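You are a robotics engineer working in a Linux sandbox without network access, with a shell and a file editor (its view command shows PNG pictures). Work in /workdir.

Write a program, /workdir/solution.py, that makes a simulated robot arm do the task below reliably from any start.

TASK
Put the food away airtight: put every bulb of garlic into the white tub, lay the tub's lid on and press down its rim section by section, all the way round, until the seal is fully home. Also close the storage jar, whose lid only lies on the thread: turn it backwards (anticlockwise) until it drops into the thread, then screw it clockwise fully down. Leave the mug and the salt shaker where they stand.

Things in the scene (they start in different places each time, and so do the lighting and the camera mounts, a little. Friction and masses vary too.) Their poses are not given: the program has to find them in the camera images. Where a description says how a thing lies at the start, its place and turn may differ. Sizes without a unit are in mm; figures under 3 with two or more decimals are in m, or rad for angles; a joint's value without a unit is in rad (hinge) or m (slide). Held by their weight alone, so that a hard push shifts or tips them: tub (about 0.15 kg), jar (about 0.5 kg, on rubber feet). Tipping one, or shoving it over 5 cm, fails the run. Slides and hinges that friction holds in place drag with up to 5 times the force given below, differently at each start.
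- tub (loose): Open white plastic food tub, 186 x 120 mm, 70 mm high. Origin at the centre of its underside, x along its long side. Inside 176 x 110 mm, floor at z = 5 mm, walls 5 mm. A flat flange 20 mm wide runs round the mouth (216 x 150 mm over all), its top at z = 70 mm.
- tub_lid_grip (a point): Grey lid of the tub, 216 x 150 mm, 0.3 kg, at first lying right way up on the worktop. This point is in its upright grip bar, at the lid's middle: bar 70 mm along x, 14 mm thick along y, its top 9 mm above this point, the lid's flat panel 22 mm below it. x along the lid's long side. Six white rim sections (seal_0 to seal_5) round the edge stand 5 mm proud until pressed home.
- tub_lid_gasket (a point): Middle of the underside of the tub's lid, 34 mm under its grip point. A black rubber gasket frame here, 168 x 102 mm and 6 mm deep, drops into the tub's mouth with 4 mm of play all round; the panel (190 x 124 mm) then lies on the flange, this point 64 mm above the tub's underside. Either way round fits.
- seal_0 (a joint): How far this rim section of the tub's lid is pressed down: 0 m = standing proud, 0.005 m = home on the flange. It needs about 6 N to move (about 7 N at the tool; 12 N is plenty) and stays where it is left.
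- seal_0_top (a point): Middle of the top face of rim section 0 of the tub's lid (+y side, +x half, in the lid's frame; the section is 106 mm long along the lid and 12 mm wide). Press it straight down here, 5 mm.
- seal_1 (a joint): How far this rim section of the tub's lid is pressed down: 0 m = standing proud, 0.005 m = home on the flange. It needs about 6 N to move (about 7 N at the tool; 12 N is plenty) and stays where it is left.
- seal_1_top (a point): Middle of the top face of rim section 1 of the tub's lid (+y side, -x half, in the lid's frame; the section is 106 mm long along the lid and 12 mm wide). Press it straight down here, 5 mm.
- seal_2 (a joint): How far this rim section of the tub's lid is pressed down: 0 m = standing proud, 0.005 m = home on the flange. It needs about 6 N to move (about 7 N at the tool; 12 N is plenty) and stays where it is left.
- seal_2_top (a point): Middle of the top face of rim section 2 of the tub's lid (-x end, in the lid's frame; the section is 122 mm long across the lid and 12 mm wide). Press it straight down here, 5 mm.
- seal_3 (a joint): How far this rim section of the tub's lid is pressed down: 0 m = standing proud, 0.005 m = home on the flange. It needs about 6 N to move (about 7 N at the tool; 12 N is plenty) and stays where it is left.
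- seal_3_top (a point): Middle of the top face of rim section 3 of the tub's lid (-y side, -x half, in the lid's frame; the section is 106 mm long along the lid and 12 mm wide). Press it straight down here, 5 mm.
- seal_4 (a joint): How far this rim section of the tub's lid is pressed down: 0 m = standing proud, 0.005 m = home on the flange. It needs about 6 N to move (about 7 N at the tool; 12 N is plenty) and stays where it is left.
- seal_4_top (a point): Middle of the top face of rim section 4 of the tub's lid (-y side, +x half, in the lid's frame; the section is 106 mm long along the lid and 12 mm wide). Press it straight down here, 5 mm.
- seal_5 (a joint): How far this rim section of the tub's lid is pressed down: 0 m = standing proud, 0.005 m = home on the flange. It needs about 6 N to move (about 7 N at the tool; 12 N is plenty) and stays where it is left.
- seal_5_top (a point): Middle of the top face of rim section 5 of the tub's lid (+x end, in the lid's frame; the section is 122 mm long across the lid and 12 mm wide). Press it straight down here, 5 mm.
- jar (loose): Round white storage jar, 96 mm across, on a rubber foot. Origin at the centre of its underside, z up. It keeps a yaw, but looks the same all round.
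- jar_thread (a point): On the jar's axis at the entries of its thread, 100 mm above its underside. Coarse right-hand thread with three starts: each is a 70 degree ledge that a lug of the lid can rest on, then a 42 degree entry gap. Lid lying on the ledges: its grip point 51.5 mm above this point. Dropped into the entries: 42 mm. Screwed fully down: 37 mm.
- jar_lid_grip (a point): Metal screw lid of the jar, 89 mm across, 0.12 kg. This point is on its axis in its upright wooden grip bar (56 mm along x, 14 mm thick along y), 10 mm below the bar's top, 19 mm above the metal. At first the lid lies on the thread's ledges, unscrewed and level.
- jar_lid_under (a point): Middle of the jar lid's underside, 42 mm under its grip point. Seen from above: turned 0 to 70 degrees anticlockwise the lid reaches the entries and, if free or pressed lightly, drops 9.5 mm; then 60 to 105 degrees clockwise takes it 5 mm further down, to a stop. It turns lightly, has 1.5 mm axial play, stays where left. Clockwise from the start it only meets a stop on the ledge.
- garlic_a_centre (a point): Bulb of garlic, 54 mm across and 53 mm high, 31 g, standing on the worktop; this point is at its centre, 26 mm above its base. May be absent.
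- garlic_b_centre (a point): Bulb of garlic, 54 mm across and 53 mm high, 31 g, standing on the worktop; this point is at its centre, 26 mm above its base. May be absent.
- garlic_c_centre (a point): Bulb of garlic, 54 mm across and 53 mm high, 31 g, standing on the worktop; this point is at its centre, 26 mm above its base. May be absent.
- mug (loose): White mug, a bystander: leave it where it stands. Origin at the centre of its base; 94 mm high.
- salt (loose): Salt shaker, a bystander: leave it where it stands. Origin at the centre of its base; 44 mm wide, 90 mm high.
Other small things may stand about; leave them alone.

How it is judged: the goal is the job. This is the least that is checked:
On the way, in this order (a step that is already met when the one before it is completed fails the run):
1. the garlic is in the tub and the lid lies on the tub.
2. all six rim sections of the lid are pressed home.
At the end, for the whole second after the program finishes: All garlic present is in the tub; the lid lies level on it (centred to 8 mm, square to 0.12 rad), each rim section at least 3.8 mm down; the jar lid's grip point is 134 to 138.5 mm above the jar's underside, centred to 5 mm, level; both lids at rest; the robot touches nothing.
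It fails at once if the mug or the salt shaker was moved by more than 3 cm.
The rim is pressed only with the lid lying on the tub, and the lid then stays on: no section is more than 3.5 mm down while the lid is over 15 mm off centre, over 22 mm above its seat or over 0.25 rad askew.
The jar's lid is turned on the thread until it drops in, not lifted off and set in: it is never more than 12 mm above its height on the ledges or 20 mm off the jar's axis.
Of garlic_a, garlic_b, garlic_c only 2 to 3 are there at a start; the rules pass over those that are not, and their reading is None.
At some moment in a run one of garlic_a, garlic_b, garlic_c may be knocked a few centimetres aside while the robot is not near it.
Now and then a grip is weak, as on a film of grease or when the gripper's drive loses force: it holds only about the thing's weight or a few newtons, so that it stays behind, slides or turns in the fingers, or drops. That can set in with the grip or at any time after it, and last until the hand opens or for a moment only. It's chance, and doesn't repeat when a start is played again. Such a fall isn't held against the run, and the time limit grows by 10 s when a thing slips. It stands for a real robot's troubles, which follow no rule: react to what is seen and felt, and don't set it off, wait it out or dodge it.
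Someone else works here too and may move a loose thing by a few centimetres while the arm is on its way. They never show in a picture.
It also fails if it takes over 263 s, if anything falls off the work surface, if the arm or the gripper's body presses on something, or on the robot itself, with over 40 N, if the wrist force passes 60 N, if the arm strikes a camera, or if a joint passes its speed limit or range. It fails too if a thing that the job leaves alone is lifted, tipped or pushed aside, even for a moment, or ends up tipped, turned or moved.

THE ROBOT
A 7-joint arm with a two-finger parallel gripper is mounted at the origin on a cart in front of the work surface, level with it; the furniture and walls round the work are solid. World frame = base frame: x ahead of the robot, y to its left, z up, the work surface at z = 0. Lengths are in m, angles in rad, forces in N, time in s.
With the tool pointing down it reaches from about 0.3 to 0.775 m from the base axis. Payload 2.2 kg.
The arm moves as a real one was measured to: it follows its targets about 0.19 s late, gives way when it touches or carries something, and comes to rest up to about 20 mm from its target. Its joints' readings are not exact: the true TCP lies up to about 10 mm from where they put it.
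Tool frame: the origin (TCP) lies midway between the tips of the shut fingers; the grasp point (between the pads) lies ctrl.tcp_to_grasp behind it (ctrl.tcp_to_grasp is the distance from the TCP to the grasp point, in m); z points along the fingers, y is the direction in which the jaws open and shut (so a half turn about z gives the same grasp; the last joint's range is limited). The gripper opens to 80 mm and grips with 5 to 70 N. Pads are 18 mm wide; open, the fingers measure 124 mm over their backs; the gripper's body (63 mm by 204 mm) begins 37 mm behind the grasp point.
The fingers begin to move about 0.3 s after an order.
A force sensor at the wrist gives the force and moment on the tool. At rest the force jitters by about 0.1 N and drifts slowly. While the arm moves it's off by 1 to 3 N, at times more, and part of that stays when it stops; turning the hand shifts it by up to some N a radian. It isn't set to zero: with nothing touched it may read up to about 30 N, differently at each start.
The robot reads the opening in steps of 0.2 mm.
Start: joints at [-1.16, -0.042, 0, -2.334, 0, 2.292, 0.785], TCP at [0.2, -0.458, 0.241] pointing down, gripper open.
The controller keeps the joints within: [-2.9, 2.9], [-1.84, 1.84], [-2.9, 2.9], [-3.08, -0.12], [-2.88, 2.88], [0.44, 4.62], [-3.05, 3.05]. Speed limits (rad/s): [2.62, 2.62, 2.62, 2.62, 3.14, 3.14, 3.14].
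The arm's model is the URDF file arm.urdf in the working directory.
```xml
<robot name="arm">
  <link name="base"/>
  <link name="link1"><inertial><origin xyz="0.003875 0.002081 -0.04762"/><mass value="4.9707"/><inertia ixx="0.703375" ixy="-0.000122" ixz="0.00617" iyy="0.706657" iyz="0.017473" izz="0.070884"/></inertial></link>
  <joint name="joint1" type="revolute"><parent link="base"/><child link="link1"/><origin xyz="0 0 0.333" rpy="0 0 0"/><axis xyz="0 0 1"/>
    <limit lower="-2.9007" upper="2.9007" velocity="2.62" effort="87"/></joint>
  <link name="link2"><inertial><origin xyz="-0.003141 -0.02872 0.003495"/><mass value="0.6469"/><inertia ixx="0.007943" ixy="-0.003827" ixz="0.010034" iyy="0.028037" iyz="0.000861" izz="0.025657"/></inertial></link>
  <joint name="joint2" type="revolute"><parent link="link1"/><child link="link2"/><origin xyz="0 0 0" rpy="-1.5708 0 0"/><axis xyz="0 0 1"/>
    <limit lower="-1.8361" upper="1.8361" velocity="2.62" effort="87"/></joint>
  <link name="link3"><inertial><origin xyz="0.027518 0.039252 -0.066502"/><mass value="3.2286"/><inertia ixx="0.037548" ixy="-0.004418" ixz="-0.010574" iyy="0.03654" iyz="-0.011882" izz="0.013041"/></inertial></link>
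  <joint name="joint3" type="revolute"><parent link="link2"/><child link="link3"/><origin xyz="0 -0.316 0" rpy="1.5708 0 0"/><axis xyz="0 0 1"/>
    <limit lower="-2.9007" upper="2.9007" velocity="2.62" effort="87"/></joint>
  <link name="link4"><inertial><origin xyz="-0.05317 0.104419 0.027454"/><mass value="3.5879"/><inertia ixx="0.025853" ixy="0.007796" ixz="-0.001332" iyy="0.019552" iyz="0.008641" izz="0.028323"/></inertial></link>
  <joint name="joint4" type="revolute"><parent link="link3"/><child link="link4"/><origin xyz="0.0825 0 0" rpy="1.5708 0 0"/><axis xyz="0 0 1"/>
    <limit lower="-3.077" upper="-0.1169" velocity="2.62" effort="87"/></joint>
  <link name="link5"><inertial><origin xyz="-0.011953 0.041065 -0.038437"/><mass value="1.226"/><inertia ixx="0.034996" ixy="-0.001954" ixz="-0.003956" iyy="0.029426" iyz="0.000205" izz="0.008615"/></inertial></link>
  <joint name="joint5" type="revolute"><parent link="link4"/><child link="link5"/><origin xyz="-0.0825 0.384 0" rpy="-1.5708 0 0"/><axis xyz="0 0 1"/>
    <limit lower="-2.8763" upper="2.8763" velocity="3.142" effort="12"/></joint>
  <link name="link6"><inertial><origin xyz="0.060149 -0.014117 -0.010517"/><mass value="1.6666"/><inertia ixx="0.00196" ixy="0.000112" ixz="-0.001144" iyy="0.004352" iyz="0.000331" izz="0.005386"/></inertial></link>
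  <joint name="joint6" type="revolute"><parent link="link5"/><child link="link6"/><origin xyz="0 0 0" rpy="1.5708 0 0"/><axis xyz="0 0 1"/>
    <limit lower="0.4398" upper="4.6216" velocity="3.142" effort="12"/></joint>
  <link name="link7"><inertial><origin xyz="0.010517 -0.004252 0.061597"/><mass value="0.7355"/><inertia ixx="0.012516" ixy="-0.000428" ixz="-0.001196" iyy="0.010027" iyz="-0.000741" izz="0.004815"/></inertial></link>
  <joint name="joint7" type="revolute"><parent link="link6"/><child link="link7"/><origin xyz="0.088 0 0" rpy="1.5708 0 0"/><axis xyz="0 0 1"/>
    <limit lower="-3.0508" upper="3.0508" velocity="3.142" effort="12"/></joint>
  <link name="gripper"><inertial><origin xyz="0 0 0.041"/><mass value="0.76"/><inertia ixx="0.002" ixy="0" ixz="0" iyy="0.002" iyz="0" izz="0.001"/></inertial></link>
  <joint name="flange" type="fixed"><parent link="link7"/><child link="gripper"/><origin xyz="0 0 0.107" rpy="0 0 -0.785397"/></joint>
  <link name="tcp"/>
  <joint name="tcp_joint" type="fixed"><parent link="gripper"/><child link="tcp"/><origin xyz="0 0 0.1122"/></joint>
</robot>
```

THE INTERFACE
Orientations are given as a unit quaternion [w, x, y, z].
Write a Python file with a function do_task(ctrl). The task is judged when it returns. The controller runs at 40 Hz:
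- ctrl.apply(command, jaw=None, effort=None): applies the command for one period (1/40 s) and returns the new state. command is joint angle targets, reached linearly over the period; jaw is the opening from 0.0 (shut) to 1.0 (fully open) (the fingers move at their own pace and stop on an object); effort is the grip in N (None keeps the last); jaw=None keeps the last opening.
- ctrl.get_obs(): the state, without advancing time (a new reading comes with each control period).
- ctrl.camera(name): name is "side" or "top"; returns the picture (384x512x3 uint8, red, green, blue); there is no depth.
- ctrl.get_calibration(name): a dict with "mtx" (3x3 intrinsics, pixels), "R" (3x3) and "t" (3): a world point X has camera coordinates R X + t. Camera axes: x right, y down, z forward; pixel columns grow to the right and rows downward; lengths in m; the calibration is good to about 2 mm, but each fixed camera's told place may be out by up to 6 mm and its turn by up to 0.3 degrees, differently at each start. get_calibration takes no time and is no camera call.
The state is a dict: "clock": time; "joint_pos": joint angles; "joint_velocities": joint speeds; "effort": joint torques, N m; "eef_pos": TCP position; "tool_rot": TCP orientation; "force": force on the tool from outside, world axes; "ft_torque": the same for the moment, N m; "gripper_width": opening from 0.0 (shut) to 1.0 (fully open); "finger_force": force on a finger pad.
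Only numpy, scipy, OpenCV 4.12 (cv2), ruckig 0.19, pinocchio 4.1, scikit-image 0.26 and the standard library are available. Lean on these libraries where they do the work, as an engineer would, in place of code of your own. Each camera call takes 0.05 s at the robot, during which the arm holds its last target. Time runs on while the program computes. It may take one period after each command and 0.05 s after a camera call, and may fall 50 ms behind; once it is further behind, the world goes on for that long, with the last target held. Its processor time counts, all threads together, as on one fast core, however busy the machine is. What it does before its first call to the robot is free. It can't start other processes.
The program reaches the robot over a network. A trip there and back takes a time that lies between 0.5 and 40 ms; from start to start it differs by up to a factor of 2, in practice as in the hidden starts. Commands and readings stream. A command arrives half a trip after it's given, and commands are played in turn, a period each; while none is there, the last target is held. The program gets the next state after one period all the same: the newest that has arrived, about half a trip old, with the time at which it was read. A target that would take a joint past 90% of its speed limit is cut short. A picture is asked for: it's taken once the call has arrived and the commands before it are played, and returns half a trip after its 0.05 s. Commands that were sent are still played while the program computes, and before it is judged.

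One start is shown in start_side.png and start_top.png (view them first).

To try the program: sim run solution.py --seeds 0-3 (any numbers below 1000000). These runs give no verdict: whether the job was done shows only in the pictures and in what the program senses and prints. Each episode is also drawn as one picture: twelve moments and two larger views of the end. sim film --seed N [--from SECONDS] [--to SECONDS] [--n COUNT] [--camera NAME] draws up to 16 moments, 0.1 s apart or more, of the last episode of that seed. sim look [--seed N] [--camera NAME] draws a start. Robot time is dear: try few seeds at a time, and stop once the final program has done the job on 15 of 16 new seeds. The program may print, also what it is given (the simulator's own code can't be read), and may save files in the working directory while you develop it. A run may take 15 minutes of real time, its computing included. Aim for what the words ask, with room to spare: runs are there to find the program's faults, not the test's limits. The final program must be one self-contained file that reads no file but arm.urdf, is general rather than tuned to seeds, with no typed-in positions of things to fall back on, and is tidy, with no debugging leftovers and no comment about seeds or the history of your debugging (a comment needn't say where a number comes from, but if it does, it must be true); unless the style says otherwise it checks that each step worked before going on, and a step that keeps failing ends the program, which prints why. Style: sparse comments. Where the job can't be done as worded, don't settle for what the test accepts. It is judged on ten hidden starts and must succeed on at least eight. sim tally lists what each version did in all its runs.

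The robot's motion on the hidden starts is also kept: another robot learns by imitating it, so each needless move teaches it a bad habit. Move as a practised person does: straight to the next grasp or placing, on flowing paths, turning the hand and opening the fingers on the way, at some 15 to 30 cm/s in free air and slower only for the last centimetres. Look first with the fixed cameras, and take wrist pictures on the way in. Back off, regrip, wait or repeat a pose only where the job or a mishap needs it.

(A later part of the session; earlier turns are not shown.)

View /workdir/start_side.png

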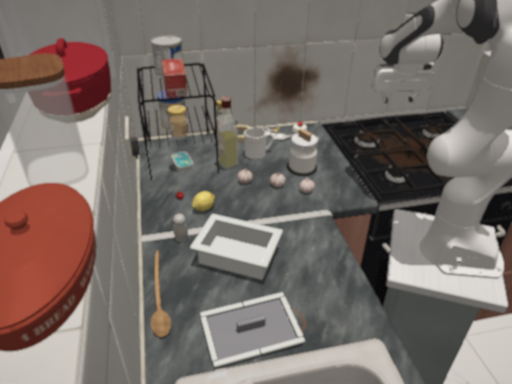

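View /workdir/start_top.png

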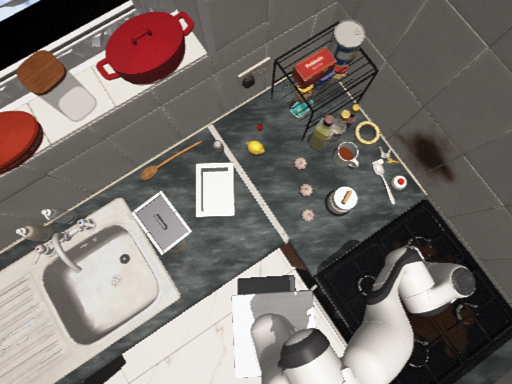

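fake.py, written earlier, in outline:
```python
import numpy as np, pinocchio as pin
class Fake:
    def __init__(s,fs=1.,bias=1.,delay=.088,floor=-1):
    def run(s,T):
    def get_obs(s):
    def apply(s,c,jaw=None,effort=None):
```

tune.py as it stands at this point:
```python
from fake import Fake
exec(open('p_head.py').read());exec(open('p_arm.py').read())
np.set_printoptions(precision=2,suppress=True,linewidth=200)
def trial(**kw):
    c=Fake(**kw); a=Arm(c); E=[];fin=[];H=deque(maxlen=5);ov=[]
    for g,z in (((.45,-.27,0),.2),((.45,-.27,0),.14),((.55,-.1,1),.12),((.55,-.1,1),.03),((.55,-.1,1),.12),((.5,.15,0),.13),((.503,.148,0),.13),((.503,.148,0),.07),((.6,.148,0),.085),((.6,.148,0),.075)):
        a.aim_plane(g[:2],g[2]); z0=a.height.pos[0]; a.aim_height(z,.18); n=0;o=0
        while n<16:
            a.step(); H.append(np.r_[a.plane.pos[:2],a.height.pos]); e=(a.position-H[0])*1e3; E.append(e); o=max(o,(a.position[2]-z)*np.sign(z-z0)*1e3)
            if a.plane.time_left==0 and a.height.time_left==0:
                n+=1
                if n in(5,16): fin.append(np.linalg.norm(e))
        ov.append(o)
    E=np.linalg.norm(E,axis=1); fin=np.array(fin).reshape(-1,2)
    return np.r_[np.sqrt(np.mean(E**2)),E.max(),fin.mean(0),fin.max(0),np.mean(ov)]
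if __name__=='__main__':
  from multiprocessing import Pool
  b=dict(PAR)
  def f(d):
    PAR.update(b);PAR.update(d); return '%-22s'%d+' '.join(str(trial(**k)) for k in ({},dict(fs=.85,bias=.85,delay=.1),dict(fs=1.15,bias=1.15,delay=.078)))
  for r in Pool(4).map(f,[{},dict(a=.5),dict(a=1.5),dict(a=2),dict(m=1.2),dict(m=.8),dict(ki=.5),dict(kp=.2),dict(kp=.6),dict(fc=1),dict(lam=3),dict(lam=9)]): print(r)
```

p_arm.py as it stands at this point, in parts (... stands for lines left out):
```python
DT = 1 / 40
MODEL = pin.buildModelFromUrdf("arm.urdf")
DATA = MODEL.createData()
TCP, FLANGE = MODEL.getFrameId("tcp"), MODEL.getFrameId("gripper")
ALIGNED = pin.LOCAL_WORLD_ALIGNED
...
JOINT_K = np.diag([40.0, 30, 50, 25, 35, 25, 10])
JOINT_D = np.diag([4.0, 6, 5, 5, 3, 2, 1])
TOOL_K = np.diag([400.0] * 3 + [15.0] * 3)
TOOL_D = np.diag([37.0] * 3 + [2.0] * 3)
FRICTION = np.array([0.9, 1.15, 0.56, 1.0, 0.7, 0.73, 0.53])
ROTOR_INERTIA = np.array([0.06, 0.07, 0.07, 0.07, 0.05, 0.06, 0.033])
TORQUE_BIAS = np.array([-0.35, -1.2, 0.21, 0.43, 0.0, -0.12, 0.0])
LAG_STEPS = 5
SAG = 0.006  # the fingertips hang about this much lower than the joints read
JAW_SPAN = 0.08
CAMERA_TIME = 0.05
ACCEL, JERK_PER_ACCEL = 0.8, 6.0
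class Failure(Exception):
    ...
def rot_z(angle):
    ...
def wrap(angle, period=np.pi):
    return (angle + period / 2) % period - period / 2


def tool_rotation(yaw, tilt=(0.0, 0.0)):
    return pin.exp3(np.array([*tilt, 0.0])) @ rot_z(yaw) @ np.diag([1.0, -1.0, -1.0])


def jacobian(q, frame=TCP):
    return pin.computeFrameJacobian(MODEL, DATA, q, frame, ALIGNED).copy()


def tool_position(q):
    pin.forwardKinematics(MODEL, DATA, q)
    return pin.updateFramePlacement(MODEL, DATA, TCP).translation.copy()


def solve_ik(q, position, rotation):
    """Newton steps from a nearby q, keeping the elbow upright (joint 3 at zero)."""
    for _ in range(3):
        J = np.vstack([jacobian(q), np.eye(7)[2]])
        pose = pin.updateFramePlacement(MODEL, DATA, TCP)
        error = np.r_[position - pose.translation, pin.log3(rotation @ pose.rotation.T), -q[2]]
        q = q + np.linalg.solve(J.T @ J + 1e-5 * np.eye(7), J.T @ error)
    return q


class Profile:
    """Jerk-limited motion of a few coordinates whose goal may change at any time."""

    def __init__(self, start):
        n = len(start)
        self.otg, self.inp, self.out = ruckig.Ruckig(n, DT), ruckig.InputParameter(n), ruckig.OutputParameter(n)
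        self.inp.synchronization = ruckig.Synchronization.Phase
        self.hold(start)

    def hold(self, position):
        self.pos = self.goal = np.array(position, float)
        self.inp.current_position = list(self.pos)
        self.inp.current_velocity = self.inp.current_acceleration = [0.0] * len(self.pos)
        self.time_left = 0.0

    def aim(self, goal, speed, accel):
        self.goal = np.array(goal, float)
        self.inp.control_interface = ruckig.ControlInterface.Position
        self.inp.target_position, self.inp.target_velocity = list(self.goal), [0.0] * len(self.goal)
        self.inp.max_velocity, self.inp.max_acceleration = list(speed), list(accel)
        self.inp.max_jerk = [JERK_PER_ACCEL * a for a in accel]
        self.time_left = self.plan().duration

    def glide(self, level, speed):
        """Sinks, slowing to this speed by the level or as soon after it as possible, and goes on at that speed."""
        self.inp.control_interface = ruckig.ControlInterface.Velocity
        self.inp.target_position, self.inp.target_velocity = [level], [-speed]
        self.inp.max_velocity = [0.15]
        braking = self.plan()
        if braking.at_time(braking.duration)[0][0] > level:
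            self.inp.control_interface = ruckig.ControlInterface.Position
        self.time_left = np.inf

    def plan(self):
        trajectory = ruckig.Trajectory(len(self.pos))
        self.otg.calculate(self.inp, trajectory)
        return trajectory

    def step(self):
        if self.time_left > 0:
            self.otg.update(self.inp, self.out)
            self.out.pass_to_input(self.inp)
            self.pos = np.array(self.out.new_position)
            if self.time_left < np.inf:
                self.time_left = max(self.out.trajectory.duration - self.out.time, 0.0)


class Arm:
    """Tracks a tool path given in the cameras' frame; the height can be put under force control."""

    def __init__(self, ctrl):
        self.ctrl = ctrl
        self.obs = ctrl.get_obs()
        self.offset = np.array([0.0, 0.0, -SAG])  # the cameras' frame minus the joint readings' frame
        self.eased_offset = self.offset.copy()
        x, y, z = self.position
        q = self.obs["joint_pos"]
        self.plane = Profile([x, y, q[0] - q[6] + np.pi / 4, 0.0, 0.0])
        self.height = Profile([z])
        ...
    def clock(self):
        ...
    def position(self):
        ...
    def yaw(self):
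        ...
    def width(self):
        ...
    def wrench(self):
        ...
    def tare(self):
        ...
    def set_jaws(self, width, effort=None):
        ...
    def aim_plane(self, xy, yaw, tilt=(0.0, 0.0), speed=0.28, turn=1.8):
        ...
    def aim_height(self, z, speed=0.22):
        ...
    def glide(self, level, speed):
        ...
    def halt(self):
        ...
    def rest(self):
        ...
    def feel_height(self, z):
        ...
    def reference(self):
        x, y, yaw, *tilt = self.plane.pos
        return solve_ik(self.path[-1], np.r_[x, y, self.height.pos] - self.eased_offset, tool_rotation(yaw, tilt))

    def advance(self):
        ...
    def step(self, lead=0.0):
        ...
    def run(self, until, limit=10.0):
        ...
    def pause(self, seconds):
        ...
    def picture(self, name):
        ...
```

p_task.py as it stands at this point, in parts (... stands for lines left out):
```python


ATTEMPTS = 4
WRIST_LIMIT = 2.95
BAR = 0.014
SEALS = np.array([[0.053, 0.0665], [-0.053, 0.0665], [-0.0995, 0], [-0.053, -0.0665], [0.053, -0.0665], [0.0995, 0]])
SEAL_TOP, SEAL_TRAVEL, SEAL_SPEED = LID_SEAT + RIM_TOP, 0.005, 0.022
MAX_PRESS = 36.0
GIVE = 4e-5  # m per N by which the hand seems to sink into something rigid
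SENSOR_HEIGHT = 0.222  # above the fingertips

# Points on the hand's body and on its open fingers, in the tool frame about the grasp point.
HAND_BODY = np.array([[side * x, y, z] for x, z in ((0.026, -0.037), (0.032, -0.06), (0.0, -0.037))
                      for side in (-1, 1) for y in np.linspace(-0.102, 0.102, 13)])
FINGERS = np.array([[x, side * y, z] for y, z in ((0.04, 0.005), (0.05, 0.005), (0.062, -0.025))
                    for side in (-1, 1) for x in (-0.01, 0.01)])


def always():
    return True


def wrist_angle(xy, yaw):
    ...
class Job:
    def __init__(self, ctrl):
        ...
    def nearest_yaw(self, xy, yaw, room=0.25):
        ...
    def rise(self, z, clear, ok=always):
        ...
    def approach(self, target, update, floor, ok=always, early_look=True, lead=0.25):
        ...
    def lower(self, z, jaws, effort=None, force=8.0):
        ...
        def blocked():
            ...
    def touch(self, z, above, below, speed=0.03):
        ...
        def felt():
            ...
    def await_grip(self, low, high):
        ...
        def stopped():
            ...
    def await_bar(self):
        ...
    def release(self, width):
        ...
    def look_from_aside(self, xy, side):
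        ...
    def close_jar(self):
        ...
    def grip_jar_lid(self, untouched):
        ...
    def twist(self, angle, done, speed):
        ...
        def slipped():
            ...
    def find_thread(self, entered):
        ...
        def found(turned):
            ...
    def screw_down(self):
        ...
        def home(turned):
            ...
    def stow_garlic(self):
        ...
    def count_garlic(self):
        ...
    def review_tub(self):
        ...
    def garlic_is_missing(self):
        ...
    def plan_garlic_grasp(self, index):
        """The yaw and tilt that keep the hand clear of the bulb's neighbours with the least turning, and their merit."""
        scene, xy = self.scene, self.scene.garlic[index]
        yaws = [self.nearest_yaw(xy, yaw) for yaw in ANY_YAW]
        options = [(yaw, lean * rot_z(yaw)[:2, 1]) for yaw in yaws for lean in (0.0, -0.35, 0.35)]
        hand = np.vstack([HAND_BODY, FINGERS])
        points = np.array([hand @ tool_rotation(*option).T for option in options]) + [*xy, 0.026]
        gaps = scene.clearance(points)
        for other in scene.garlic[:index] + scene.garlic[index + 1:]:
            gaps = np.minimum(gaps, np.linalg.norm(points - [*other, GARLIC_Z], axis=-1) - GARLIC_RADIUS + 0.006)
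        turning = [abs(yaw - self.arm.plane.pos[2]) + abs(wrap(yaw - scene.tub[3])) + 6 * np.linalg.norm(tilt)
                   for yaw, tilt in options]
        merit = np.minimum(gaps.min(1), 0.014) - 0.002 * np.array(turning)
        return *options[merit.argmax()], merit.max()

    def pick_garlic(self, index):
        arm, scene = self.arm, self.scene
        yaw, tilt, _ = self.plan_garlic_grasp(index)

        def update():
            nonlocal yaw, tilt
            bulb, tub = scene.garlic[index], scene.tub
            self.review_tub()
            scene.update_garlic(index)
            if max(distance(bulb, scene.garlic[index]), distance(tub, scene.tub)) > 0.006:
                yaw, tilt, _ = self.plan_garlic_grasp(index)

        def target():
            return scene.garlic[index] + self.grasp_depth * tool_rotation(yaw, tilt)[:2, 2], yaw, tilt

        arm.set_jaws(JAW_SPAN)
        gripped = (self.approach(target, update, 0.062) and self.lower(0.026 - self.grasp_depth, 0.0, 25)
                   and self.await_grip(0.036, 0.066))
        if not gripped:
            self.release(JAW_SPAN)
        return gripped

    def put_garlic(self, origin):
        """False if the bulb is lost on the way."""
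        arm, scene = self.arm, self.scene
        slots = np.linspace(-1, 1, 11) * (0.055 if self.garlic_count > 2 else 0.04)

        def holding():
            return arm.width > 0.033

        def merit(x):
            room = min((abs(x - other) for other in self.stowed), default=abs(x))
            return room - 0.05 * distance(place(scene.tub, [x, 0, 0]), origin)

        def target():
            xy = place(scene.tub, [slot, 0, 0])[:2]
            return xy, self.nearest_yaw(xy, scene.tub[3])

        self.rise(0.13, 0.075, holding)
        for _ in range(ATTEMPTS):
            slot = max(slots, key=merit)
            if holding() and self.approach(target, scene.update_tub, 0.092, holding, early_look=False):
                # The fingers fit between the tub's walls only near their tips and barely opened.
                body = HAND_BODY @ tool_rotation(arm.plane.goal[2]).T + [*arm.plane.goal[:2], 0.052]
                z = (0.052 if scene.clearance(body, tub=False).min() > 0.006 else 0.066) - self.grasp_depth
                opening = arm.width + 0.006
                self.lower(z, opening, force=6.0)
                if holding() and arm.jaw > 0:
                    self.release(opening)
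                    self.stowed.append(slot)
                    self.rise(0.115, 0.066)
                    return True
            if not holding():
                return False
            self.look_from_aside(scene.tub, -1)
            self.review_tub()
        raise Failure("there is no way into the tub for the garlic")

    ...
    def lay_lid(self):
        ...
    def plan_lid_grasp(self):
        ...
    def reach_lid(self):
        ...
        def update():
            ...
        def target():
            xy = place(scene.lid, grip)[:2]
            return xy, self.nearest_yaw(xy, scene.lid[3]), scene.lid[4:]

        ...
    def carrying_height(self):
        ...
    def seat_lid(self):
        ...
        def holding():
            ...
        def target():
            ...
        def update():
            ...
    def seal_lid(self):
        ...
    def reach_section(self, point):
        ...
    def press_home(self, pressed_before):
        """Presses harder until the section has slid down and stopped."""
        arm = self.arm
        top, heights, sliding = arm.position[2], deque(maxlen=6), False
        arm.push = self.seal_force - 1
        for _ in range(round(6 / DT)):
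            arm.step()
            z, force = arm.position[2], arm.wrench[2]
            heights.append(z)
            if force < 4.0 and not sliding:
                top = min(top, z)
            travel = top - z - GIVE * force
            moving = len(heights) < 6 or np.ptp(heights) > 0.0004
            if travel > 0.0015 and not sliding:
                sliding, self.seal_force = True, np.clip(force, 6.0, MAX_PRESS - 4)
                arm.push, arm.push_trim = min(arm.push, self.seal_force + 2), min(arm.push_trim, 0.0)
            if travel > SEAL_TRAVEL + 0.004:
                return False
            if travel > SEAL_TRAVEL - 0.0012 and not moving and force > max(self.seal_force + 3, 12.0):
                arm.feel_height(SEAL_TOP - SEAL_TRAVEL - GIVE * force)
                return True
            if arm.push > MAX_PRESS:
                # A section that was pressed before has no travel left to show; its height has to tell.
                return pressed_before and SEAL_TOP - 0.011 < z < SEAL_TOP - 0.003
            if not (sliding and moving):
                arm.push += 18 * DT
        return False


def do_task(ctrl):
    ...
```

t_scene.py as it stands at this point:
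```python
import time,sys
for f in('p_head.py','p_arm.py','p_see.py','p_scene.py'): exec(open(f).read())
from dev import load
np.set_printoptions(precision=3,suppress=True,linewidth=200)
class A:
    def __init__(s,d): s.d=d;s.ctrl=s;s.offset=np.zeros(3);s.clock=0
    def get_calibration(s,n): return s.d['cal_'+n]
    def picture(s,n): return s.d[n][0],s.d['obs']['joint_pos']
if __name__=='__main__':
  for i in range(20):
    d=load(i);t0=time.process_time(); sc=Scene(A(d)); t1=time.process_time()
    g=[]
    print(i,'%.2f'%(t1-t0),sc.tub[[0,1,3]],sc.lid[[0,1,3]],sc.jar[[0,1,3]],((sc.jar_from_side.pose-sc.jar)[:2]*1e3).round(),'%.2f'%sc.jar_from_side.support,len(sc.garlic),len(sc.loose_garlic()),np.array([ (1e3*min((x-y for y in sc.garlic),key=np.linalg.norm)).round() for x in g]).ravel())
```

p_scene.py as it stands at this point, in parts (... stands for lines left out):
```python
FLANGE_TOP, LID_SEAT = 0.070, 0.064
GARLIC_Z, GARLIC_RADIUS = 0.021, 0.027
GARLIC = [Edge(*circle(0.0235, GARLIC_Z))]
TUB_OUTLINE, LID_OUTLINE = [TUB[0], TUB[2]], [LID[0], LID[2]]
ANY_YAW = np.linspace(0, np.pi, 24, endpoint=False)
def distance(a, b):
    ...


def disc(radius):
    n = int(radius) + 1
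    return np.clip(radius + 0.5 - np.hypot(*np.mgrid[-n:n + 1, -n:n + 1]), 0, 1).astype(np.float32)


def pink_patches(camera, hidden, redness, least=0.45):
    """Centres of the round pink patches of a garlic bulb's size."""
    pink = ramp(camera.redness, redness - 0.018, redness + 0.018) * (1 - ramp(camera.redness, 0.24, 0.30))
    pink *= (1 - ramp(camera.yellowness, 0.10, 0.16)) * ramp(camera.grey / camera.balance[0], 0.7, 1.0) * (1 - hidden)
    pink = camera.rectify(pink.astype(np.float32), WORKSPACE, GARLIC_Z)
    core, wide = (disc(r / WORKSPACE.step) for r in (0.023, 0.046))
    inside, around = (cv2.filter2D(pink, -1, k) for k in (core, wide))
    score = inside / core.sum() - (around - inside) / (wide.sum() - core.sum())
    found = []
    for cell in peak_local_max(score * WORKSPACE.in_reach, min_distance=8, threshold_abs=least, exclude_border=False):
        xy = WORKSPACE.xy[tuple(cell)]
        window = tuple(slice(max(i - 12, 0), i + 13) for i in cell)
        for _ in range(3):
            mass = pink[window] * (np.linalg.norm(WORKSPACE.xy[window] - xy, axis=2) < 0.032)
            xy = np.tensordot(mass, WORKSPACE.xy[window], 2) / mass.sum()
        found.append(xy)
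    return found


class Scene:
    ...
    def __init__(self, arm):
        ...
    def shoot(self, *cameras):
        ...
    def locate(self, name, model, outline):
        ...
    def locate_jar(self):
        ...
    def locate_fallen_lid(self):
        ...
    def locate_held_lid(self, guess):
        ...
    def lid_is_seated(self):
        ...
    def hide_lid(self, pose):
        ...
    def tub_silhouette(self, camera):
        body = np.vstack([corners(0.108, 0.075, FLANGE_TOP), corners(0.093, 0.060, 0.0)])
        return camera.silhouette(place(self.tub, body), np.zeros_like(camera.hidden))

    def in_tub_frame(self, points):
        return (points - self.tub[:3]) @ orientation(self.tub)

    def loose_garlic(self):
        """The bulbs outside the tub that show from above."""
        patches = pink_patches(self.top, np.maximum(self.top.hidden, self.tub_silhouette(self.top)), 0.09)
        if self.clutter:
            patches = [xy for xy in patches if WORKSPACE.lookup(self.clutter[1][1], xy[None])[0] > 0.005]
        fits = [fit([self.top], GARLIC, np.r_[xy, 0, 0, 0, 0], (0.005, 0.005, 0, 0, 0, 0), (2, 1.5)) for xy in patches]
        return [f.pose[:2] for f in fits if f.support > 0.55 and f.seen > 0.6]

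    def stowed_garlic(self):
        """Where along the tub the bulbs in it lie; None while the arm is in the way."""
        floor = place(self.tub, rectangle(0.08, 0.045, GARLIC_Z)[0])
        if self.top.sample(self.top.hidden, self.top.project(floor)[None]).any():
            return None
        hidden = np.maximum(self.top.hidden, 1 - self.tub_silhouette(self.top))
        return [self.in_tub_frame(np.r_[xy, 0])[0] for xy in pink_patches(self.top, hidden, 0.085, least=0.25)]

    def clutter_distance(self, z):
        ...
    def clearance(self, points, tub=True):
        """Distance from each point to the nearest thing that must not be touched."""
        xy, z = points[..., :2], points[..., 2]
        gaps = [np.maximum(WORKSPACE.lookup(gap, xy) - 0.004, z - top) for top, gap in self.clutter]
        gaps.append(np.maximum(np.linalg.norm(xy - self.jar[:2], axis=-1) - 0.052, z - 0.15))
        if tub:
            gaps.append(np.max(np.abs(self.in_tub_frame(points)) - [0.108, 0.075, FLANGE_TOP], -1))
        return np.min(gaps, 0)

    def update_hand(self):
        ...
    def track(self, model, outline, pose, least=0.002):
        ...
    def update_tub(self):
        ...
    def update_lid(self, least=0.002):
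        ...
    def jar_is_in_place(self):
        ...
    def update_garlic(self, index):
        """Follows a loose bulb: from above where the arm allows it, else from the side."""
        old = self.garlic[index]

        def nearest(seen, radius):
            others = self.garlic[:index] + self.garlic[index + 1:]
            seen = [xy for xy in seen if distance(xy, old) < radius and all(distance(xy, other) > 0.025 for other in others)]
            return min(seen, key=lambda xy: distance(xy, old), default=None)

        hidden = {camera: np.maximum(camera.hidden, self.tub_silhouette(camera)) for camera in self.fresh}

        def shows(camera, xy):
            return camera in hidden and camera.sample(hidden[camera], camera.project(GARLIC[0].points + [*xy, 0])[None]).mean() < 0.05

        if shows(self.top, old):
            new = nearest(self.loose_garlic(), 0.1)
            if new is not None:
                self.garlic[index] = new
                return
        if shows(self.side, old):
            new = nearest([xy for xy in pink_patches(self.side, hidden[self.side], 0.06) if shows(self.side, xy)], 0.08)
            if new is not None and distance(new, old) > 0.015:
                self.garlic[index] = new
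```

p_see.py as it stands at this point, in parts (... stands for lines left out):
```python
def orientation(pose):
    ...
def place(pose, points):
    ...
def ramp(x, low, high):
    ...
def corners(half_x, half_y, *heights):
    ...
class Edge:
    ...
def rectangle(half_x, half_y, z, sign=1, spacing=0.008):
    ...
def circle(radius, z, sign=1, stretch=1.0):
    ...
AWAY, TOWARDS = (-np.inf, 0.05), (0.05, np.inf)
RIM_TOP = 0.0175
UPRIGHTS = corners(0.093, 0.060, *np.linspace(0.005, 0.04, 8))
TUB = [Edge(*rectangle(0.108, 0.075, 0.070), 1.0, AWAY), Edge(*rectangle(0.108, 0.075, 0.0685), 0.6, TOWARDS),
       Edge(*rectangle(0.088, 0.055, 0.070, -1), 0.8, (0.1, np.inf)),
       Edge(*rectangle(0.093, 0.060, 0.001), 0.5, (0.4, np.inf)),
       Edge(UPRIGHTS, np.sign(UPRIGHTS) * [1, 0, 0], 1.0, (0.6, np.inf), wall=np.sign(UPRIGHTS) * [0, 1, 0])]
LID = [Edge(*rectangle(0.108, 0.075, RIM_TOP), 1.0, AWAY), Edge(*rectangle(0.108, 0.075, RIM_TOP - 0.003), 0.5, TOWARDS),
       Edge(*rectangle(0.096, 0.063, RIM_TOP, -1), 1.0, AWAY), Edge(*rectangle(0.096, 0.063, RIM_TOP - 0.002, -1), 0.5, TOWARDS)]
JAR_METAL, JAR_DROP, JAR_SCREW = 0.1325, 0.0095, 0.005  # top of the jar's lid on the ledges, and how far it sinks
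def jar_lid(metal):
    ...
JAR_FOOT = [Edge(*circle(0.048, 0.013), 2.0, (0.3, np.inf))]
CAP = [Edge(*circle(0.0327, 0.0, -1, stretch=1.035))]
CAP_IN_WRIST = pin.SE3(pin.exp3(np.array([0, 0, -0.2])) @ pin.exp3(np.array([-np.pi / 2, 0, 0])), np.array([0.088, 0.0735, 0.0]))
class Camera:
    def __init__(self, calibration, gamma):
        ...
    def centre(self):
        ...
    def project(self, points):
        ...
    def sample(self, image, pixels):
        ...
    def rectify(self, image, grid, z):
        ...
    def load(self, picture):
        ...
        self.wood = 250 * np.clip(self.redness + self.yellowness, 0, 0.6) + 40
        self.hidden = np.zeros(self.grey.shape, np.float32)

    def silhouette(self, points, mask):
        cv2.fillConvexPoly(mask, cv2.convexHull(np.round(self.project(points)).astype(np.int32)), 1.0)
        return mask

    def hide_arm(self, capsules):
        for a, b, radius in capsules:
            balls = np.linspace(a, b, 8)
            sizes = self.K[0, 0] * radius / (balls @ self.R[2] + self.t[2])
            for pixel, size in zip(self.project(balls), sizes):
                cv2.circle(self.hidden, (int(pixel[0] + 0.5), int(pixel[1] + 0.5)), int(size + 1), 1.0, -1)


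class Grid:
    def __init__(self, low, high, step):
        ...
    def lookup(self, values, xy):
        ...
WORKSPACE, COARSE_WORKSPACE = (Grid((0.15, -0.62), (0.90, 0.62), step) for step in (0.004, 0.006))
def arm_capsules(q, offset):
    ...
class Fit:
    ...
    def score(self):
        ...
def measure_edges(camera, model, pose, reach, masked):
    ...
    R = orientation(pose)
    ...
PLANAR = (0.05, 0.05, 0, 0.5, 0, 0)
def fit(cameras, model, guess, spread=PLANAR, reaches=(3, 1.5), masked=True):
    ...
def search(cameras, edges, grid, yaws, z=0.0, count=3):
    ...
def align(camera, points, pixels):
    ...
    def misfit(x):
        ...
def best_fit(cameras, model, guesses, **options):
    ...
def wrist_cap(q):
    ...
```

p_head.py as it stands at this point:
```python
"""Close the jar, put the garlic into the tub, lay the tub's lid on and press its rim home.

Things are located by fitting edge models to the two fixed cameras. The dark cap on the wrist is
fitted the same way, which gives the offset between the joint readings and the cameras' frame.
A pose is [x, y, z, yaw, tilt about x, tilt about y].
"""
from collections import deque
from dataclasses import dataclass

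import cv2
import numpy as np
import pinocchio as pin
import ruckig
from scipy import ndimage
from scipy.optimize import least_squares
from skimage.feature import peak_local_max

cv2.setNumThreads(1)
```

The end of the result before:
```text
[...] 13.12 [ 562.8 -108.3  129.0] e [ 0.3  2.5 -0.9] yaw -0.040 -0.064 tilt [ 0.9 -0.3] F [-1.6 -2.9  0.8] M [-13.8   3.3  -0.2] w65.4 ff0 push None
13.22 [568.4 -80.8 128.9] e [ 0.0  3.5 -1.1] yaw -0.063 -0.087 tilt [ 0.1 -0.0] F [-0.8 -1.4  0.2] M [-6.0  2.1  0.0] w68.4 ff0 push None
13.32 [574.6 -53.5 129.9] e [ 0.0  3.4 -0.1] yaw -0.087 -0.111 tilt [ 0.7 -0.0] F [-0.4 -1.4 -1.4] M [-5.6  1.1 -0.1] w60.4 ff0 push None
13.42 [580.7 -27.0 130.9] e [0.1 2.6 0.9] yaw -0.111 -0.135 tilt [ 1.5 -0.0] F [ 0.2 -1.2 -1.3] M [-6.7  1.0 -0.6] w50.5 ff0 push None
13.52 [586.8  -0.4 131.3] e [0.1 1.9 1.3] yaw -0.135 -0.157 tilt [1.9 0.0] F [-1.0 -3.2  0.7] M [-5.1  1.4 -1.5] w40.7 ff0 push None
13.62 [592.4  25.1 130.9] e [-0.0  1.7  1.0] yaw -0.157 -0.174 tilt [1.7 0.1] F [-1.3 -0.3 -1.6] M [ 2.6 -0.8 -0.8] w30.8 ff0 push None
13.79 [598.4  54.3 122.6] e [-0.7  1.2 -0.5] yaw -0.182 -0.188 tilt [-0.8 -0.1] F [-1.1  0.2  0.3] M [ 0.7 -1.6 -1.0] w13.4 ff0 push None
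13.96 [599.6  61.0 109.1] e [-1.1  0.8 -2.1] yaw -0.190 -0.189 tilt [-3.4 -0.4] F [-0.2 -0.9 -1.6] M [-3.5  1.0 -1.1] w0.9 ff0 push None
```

```bash
cd /workdir && cat > t_lost.py <<'E'
exec(open('rp.py').read())
seed=int(sys.argv[1]); tiles=[]
for sc,a,cam in replay(seed):
    if any(abs(a.clock-t)<.15 for t in map(float,sys.argv[2:])):
        if cam is sc.top: sc.fresh=(sc.side,sc.top); sc.update_tub()
        im=a.d['pics'][a.k-1][3]; c=cam.project(place(sc.tub,[0,0,.03])).astype(int); Z=5; x0,y0=c[0]-50,c[1]-45
        t=cv2.resize(im[y0:y0+95,x0:x0+100,::-1],None,fx=Z,fy=Z,interpolation=cv2.INTER_CUBIC)
        hid=np.maximum(cam.hidden,sc.tub_silhouette(cam))
        for least in (.45,.2,.1):
            ps=pink_patches(cam,hid,.09 if cam is sc.top else .06,least); print(a.clock,cam is sc.top,least,[ (p*1e3).round() for p in ps])
        if cam is sc.top:
            for xy in ps:
                f=fit([cam],GARLIC,np.r_[xy,0,0,0,0],(0.005,0.005,0,0,0,0),(2,1.5)); h=cam.hidden; cam.hidden=hid
                g=fit([cam],GARLIC,np.r_[xy,0,0,0,0],(0.008,0.008,0,0,0,0),(4,3,2,1.5)); cam.hidden=h
                print('   ',xy*1e3,f.pose[:2]*1e3,round(f.support,2),round(f.seen,2),'|',g.pose[:2]*1e3,round(g.support,2),round(g.seen,2), sc.in_tub_frame(g.pose[:3])*1e3)
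                for p in cam.project(place(g.pose,GARLIC[0].points)): cv2.circle(t,tuple((((p-[x0,y0])+.5)*Z).astype(int)),1,(0,255,0),-1)
        tiles.append(t)
cv2.imwrite('pics/lost.png',np.vstack([np.hstack(tiles[i:i+2]) for i in range(0,len(tiles),2)]))
E
python t_lost.py 10 26.5 29.4
```

View /workdir/pics/lost.png

```text
26.4583 False 0.45 []
26.4583 False 0.2 [array([290.,  -4.]), array([ 537., -411.]), array([ 568., -466.])]
26.4583 False 0.1 [array([290.,  -4.]), array([ 537., -411.]), array([ 568., -466.]), array([337., 407.])]
26.5583 True 0.45 []
26.5583 True 0.2 [array([404., -57.])]
26.5583 True 0.1 [array([404., -57.]), array([311., -61.])]
    [404.2  -56.51] [405.85 -49.43] 0.55 1.0 | [407.43 -48.56] 0.74 0.68 [98.9  79.24  0.  ]
    [311.48 -61.11] [310.99 -61.88] 0.24 1.0 | [309.86 -62.49] 0.27 1.0 [192.58 109.87   0.  ]
29.3917 False 0.45 []
29.3917 False 0.2 [array([397., -49.]), array([293.,  -2.]), array([ 569., -466.]), array([ 537., -410.])]
29.3917 False 0.1 [array([397., -49.]), array([293.,  -2.]), array([ 569., -466.]), array([ 537., -410.]), array([337., 406.])]
29.4917 True 0.45 []
29.4917 True 0.2 [array([404., -57.])]
29.4917 True 0.1 [array([404., -57.]), array([340., 390.]), array([312., -61.])]
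    [404.22 -56.68] [406.5  -50.03] 0.52 1.0 | [407.52 -48.75] 0.77 0.68 [98.77 79.41  0.  ]
    [340.19 390.01] [337.65 391.52] 0.2 1.0 | [336.09 390.17] 0.21 1.0 [ 245.16 -340.49    0.  ]
    [311.52 -60.65] [310.53 -61.72] 0.23 1.0 | [308.6  -63.51] 0.26 1.0 [193.64 111.09   0.  ]
```

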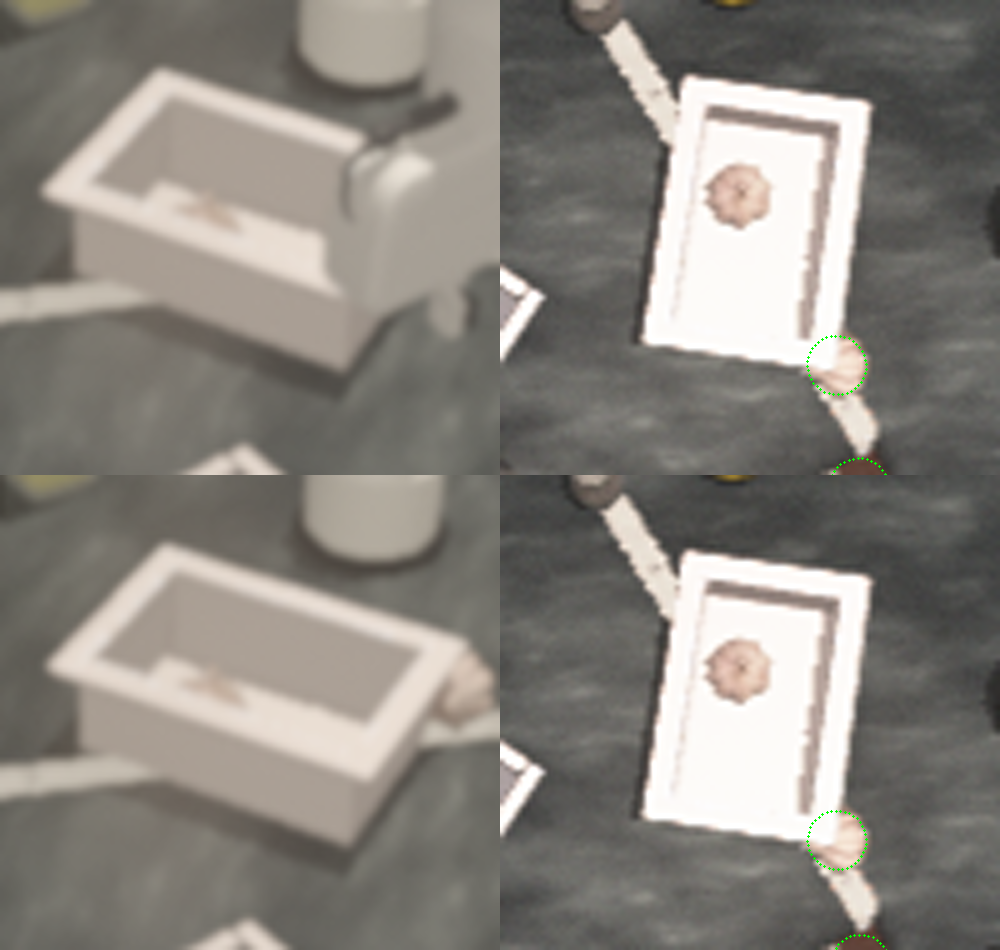

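```bash
cd /workdir && python - <<'E'
def sub(f,a,b,n=1):
    s=open(f).read(); assert s.count(a)==n,(f,a,s.count(a)); open(f,'w').write(s.replace(a,b))
f='p_arm.py'
s=open('p_head.py').read(); print('solve_ik in head', 'def solve_ik' in s)
g='p_head.py' if 'def solve_ik' in s else f
sub(g,'''    """Newton steps from a nearby q, keeping the elbow upright (joint 3 at zero)."""
    for _ in range(3):
        J = np.vstack([jacobian(q), np.eye(7)[2]])
        pose = pin.updateFramePlacement(MODEL, DATA, TCP)
        error = np.r_[position - pose.translation, pin.log3(rotation @ pose.rotation.T), -q[2]]
        q = q + np.linalg.solve(J.T @ J + 1e-5 * np.eye(7), J.T @ error)
    return q
''','''    """Newton steps from a nearby q; the spare freedom keeps the twisting joints 3 and 5 near zero."""
    posture = 0.003 * np.eye(7)[[2, 4]]
    for _ in range(3):
        J = np.vstack([jacobian(q), posture])
        pose = pin.updateFramePlacement(MODEL, DATA, TCP)
        error = np.r_[position - pose.translation, pin.log3(rotation @ pose.rotation.T), -posture @ q]
        q = q + np.linalg.solve(J.T @ J + 1e-5 * np.eye(7), J.T @ error)
    return q
''')
sub(g,'''def jacobian(q''','''def slant(tilt):
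    """How far the axis of a tilted tool runs sideways per metre of height."""
    axis = tool_rotation(0.0, tilt)[:, 2]
    return axis[:2] / axis[2]


def jacobian(q''')
sub(f,'''        x, y, yaw, *tilt = self.plane.pos
        return solve_ik(self.path[-1], np.r_[x, y, self.height.pos] - self.eased_offset, tool_rotation(yaw, tilt))
''','''        xy, yaw, tilt, z = self.plane.pos[:2], self.plane.pos[2], self.plane.pos[3:], self.height.pos
        return solve_ik(self.path[-1], np.r_[xy + slant(tilt) * z, z] - self.eased_offset, tool_rotation(yaw, tilt))
''')
sub(f,'''    """Tracks a tool path given in the cameras' frame; the height can be put under force control."""
''','''    """Tracks a tool path given in the cameras' frame; the height can be put under force control.

    The plane profile holds the point where the tool's axis meets the worktop, then the yaw and tilt,
    so a tilted hand rises and sinks along its own axis.
    """
''')
f='p_task.py'
sub(f,'''# Points on the hand's body and on its open fingers, in the tool frame about the grasp point.
HAND_BODY = np.array([[side * x, y, z] for x, z in ((0.026, -0.037), (0.032, -0.06), (0.0, -0.037))
                      for side in (-1, 1) for y in np.linspace(-0.102, 0.102, 13)])
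FINGERS = np.array([[x, side * y, z] for y, z in ((0.04, 0.005), (0.05, 0.005), (0.062, -0.025))
                    for side in (-1, 1) for x in (-0.01, 0.01)])
''','''# Points swept by the hand's body, its open fingers and a bulb between them, in the tool frame about the grasp point.
HAND_BODY = np.array([[side * x, y, z] for side in (-1, 1) for y in np.linspace(-0.102, 0.102, 13) for x, z in
                      ((0.0, -0.037), (0.026, -0.037), (0.03, -0.048), (0.032, -0.06), (0.032, -0.1), (0.032, -0.14))])
FINGERS = np.array([[x, side * y, z] for side in (-1, 1) for x in (-0.01, 0.01)
                    for y, z in ((0.04, 0.005), (0.05, 0.005), (0.05, -0.01), (0.04, -0.025), (0.062, -0.025))])
BULB = np.array([[x, 0.0, z] for x in (-0.022, 0.022) for z in (-0.015, -0.026)])
''')
s=open(f).read(); a=s.index("        yaws = [self.nearest_yaw(xy, yaw) for yaw in ANY_YAW]"); b=s.index("    def pick_garlic")
s=s[:a]+'''        yaws = [self.nearest_yaw(xy, yaw) for yaw in ANY_YAW]
        hand, plans = np.vstack([HAND_BODY, FINGERS, BULB]), []
        for leans in ((0.0,), (-0.35, 0.35), (-0.7, 0.7)):
            options = [(yaw, lean * rot_z(yaw)[:2, 1]) for yaw in yaws for lean in leans]
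            options = [(yaw, tilt) for yaw, tilt in options if 0.28 < np.linalg.norm(xy + 0.17 * slant(tilt)) < 0.76]
            if not options:
                continue
            points = np.array([hand @ tool_rotation(*option).T for option in options]) + [*xy, GARLIC_GRASP]
            gaps = scene.clearance(points)
            for other in scene.garlic[:index] + scene.garlic[index + 1:]:
                gaps = np.minimum(gaps, np.linalg.norm(points - [*other, GARLIC_Z], axis=-1) - GARLIC_RADIUS + 0.006)
            for (yaw, tilt), gap in zip(options, gaps.min(1)):
                turning = abs(yaw - self.arm.plane.pos[2]) + abs(wrap(yaw - scene.tub[3])) + 6 * leans[-1]
                plans.append((yaw, tilt, min(gap, 0.014) - 0.002 * turning))
            if gaps.min(1).max() > 0.008:
                break
        if not plans:
            raise Failure("a bulb of garlic is out of reach")
        return max(plans, key=lambda plan: plan[2])

'''+s[b:]
open(f,'w').write(s)
sub(f,"return scene.garlic[index] + self.grasp_depth * tool_rotation(yaw, tilt)[:2, 2], yaw, tilt","return scene.garlic[index] - GARLIC_GRASP * slant(tilt), yaw, tilt")
sub(f,'''        gripped = (self.approach(target, update, 0.062) and self.lower(0.026 - self.grasp_depth, 0.0, 25)
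''','''        gripped = (self.approach(target, update, 0.062)
                   and self.lower(GARLIC_GRASP + self.grasp_depth * tool_rotation(yaw, tilt)[2, 2], 0.0, 25)
''')
sub(f,"BAR = 0.014\n","BAR = 0.014\nGARLIC_GRASP = 0.026\n")
sub(f,'''            xy = place(scene.lid, grip)[:2]
            return xy, self.nearest_yaw(xy, scene.lid[3]), scene.lid[4:]
''','''            point, tilt = place(scene.lid, grip), scene.lid[4:]
            return point[:2] - point[2] * slant(tilt), self.nearest_yaw(point, scene.lid[3]), tilt
''')
sub(f,"arm.push = self.seal_force - 1","arm.push = min(self.seal_force - 1, 11.0)")
sub(f,'''        self.rise(0.13, 0.075, holding)
''','''        self.rise(0.13, 0.075 + 0.04 * np.linalg.norm(arm.plane.pos[3:]), holding)
''')
f='p_scene.py'
sub(f,'''        patches = pink_patches(self.top, np.maximum(self.top.hidden, self.tub_silhouette(self.top)), 0.09)
        if self.clutter:
            patches = [xy for xy in patches if WORKSPACE.lookup(self.clutter[1][1], xy[None])[0] > 0.005]
        fits = [fit([self.top], GARLIC, np.r_[xy, 0, 0, 0, 0], (0.005, 0.005, 0, 0, 0, 0), (2, 1.5)) for xy in patches]
        return [f.pose[:2] for f in fits if f.support > 0.55 and f.seen > 0.6]
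''','''        camera, bulbs = copy(self.top), []
        camera.hidden = np.maximum(camera.hidden, self.tub_silhouette(camera))
        for xy, score in pink_patches(camera, 0.09, least=0.15):
            if self.clutter and WORKSPACE.lookup(self.clutter[1][1], xy[None])[0] < 0.005:
                continue
            under_flange = self.tub_distance(np.r_[xy, FLANGE_TOP]) < 0.03
            found = fit([camera], GARLIC, np.r_[xy, 0, 0, 0, 0], (0.006, 0.006, 0, 0, 0, 0),
                        (4, 3, 2, 1.5) if under_flange else (2, 1.5))
            if found.support > 0.55 and (found.seen > 0.3 if under_flange else found.seen > 0.6 and score > 0.45):
                bulbs.append(found.pose[:2])
        return bulbs
''')
sub(f,"def pink_patches(camera, hidden, redness, least=0.45):","def pink_patches(camera, redness, least=0.45):")
sub(f,'''"""Centres of the round pink patches of a garlic bulb's size."""''','''"""Centres and scores of the round pink patches of a garlic bulb's size."""''')
sub(f,"    pink *= (1 - ramp(camera.yellowness, 0.10, 0.16)) * ramp(camera.grey / camera.balance[0], 0.7, 1.0) * (1 - hidden)\n    pink = camera.rectify(pink.astype(np.float32), WORKSPACE, GARLIC_Z)",
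"    pink *= (1 - ramp(camera.yellowness, 0.10, 0.16)) * ramp(camera.grey / camera.balance[0], 0.7, 1.0)\n    pink = camera.rectify((pink * (1 - camera.hidden)).astype(np.float32), WORKSPACE, GARLIC_Z)")
sub(f,"found.append(xy)","found.append((xy, score[tuple(cell)]))")
sub(f,'''        camera, bulbs = copy(self.top), []
        camera.hidden = np.maximum(camera.hidden, self.tub_silhouette(camera))
''','''        camera, bulbs = self.top.without(self.tub_silhouette(self.top)), []
''')
sub(f,'''        hidden = np.maximum(self.top.hidden, 1 - self.tub_silhouette(self.top))
        return [self.in_tub_frame(np.r_[xy, 0])[0] for xy in pink_patches(self.top, hidden, 0.085, least=0.25)]
''','''        camera = self.top.without(1 - self.tub_silhouette(self.top))
        return [self.in_tub_frame(np.r_[xy, 0])[0] for xy, _ in pink_patches(camera, 0.085, least=0.25)]
''')
sub(f,'''            gaps.append(np.max(np.abs(self.in_tub_frame(points)) - [0.108, 0.075, FLANGE_TOP], -1))
''','''            gaps.append(self.tub_distance(points))
''')
sub(f,'''    def loose_garlic(self):''','''    def tub_distance(self, points):
        local = self.in_tub_frame(points)
        walls = np.abs(local) - [0.093, 0.060, FLANGE_TOP]
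        flange = np.abs(local - [0, 0, FLANGE_TOP - 0.006]) - [0.108, 0.075, 0.006]
        return np.minimum(walls.max(-1), flange.max(-1))

    def loose_garlic(self):''')
s=open(f).read(); a=s.index("        hidden = {camera: np.maximum")
s=s[:a]+'''        def shows(camera, xy):
            return camera.sample(camera.hidden, camera.project(GARLIC[0].points + [*xy, 0])[None]).mean() < 0.05

        if shows(self.top, old):
            new = nearest(self.loose_garlic(), 0.1)
            if new is not None:
                self.garlic[index] = new
                return
        side = self.side.without(self.tub_silhouette(self.side))
        if self.side in self.fresh and shows(side, old):
            new = nearest([xy for xy, _ in pink_patches(side, 0.06) if shows(side, xy)], 0.08)
            if new is not None and distance(new, old) > 0.015:
                self.garlic[index] = new
'''
open(f,'w').write(s)
sub('p_see.py','''    def hide_arm(self''','''    def without(self, mask):
        """The same picture with more of it hidden."""
        other = copy(self)
        other.hidden = np.maximum(self.hidden, mask)
        return other

    def hide_arm(self''')
sub('p_head.py','from collections import deque\n','from collections import deque\nfrom copy import copy\n')
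E
cat > t_lean.py <<'E'
from fake import Fake
exec(open('p_head.py').read());exec(open('p_arm.py').read())
np.set_printoptions(precision=2,suppress=True,linewidth=200)
rng=np.random.default_rng(0); worst=np.zeros(7); lo=np.full(7,9.); hi=-lo; E=0; A=np.zeros(7)
for k in range(250):
    c=Fake(); a=Arm(c)
    def go(log):
        global worst,lo,hi,E,A
        v0=np.zeros(7)
        while a.plane.time_left>0 or a.height.time_left>0:
            v=a.advance()
            if log:
                q=a.path[-1]; worst=np.maximum(worst,abs(v)); lo=np.minimum(lo,q); hi=np.maximum(hi,q); A=np.maximum(A,abs(v-v0)/DT); v0=v
                z=a.height.pos; E=max(E,np.linalg.norm(tool_position(q)+a.eased_offset-np.r_[a.plane.pos[:2]+slant(a.plane.pos[3:])*z,z]))
    a.aim_plane((.5,.1),0); a.aim_height(.115); go(0)
    xy=rng.uniform([.36,-.25],[.7,.25]); yaw=rng.uniform(-1.6,1.6); tilt=rng.choice([-.7,.7,.35,-.35])*rot_z(yaw)[:2,1]
    if not .28<np.linalg.norm(xy+.17*slant(tilt))<.76: continue
    a.aim_plane(xy-.026*slant(tilt),yaw,tilt); go(1); a.aim_height(.018); go(1); a.aim_height(.13); go(1); a.aim_plane((.5,.1),0); go(1)
print(worst,A,lo,hi,E,a.path[-1],sep='\n')
E
python t_lean.py; python tune.py 2>/dev/null | head -3; python - <<'E'
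import os; os.chdir('/workdir')
import tune; print(tune.trial())
E
python t_scene.py | tail -22
```

```text
solve_ik in head False
[4567.99 2955.64 2112.18 8270.79 1247.84 2966.28 2759.82]
[177412.94 128536.17  94907.68 361185.49  98642.65 146806.37 187678.  ]
[  -2.18 -158.98  -30.88 -113.52  -27.84  -17.6  -146.48]
[321.27   7.66  54.72 140.95  19.4  125.79  16.71]
1.4731992432449728
[ 0.2   0.19  0.   -2.36 -0.    2.55  0.98]
[1.21 2.7  0.93 0.76 1.38 0.95 0.8 ]
0 0.26 [0.442 0.176 2.945] [0.557 0.368 2.481] [ 0.432 -0.243  0.111] [3. 1.] 0.74 3 3 []
1 0.25 [0.435 0.111 0.18 ] [0.512 0.307 2.677] [ 0.386 -0.277 -1.551] [0. 1.] 0.83 2 2 []
2 0.25 [0.548 0.179 2.978] [0.49  0.405 3.044] [ 0.567 -0.368  0.848] [3. 4.] 0.49 3 3 []
3 0.25 [0.44  0.014 0.034] [0.421 0.268 2.283] [ 0.507 -0.318 -1.276] [-0. -3.] 0.88 2 2 []
4 0.24 [0.497 0.083 2.968] [0.502 0.346 0.904] [ 0.438 -0.247  1.286] [2. 1.] 0.83 3 3 []
5 0.24 [0.594 0.115 3.053] [0.419 0.335 1.707] [ 0.461 -0.327  1.241] [1. 1.] 0.77 3 3 []
6 0.24 [ 0.479  0.194 -0.047] [0.487 0.393 2.736] [ 0.457 -0.302 -0.776] [-1. -3.] 0.75 3 3 []
7 0.25 [0.456 0.079 3.035] [0.523 0.299 2.405] [ 0.481 -0.251  1.02 ] [ 1. -1.] 0.78 2 2 []
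8 0.24 [0.443 0.099 0.116] [0.52  0.324 2.711] [ 0.46  -0.256  1.007] [ 0. -0.] 0.73 2 2 []
9 0.25 [0.582 0.131 0.11 ] [0.466 0.379 0.969] [ 0.491 -0.344  0.952] [3. 3.] 0.77 3 3 []
10 0.24 [0.518 0.01  2.998] [0.424 0.309 2.545] [ 0.519 -0.249  1.479] [2. 1.] 0.82 2 2 []
11 0.25 [0.547 0.071 2.953] [0.526 0.299 3.024] [ 0.472 -0.363 -1.442] [-2. -1.] 0.86 3 3 []
12 0.25 [0.515 0.14  3.009] [0.418 0.381 0.704] [ 0.424 -0.311 -1.484] [ 2. -1.] 0.86 3 3 []
13 0.26 [0.529 0.056 3.044] [0.572 0.299 2.014] [ 0.527 -0.374 -1.172] [-0.  3.] 0.90 3 3 []
14 0.25 [0.625 0.164 0.144] [0.473 0.386 0.63 ] [ 0.605 -0.257  0.587] [-1.  2.] 0.65 3 3 []
15 0.25 [0.483 0.061 2.96 ] [0.442 0.313 2.327] [ 0.449 -0.335 -0.756] [-1. -1.] 0.74 2 2 []
16 0.27 [ 0.572  0.016 -0.061] [0.555 0.32  2.066] [ 0.461 -0.283 -0.892] [-1. -2.] 0.76 3 3 []
17 0.27 [ 0.492  0.124 -0.056] [0.409 0.344 0.815] [ 0.534 -0.384  1.208] [ 0. -2.] 0.82 2 2 []
18 0.27 [0.446 0.183 2.974] [0.539 0.393 0.033] [ 0.518 -0.299  1.467] [ 2. -0.] 0.76 2 2 []
19 0.25 [0.611 0.227 2.972] [0.486 0.404 0.086] [ 0.393 -0.248  1.421] [0. 1.] 0.85 2 2 []
```

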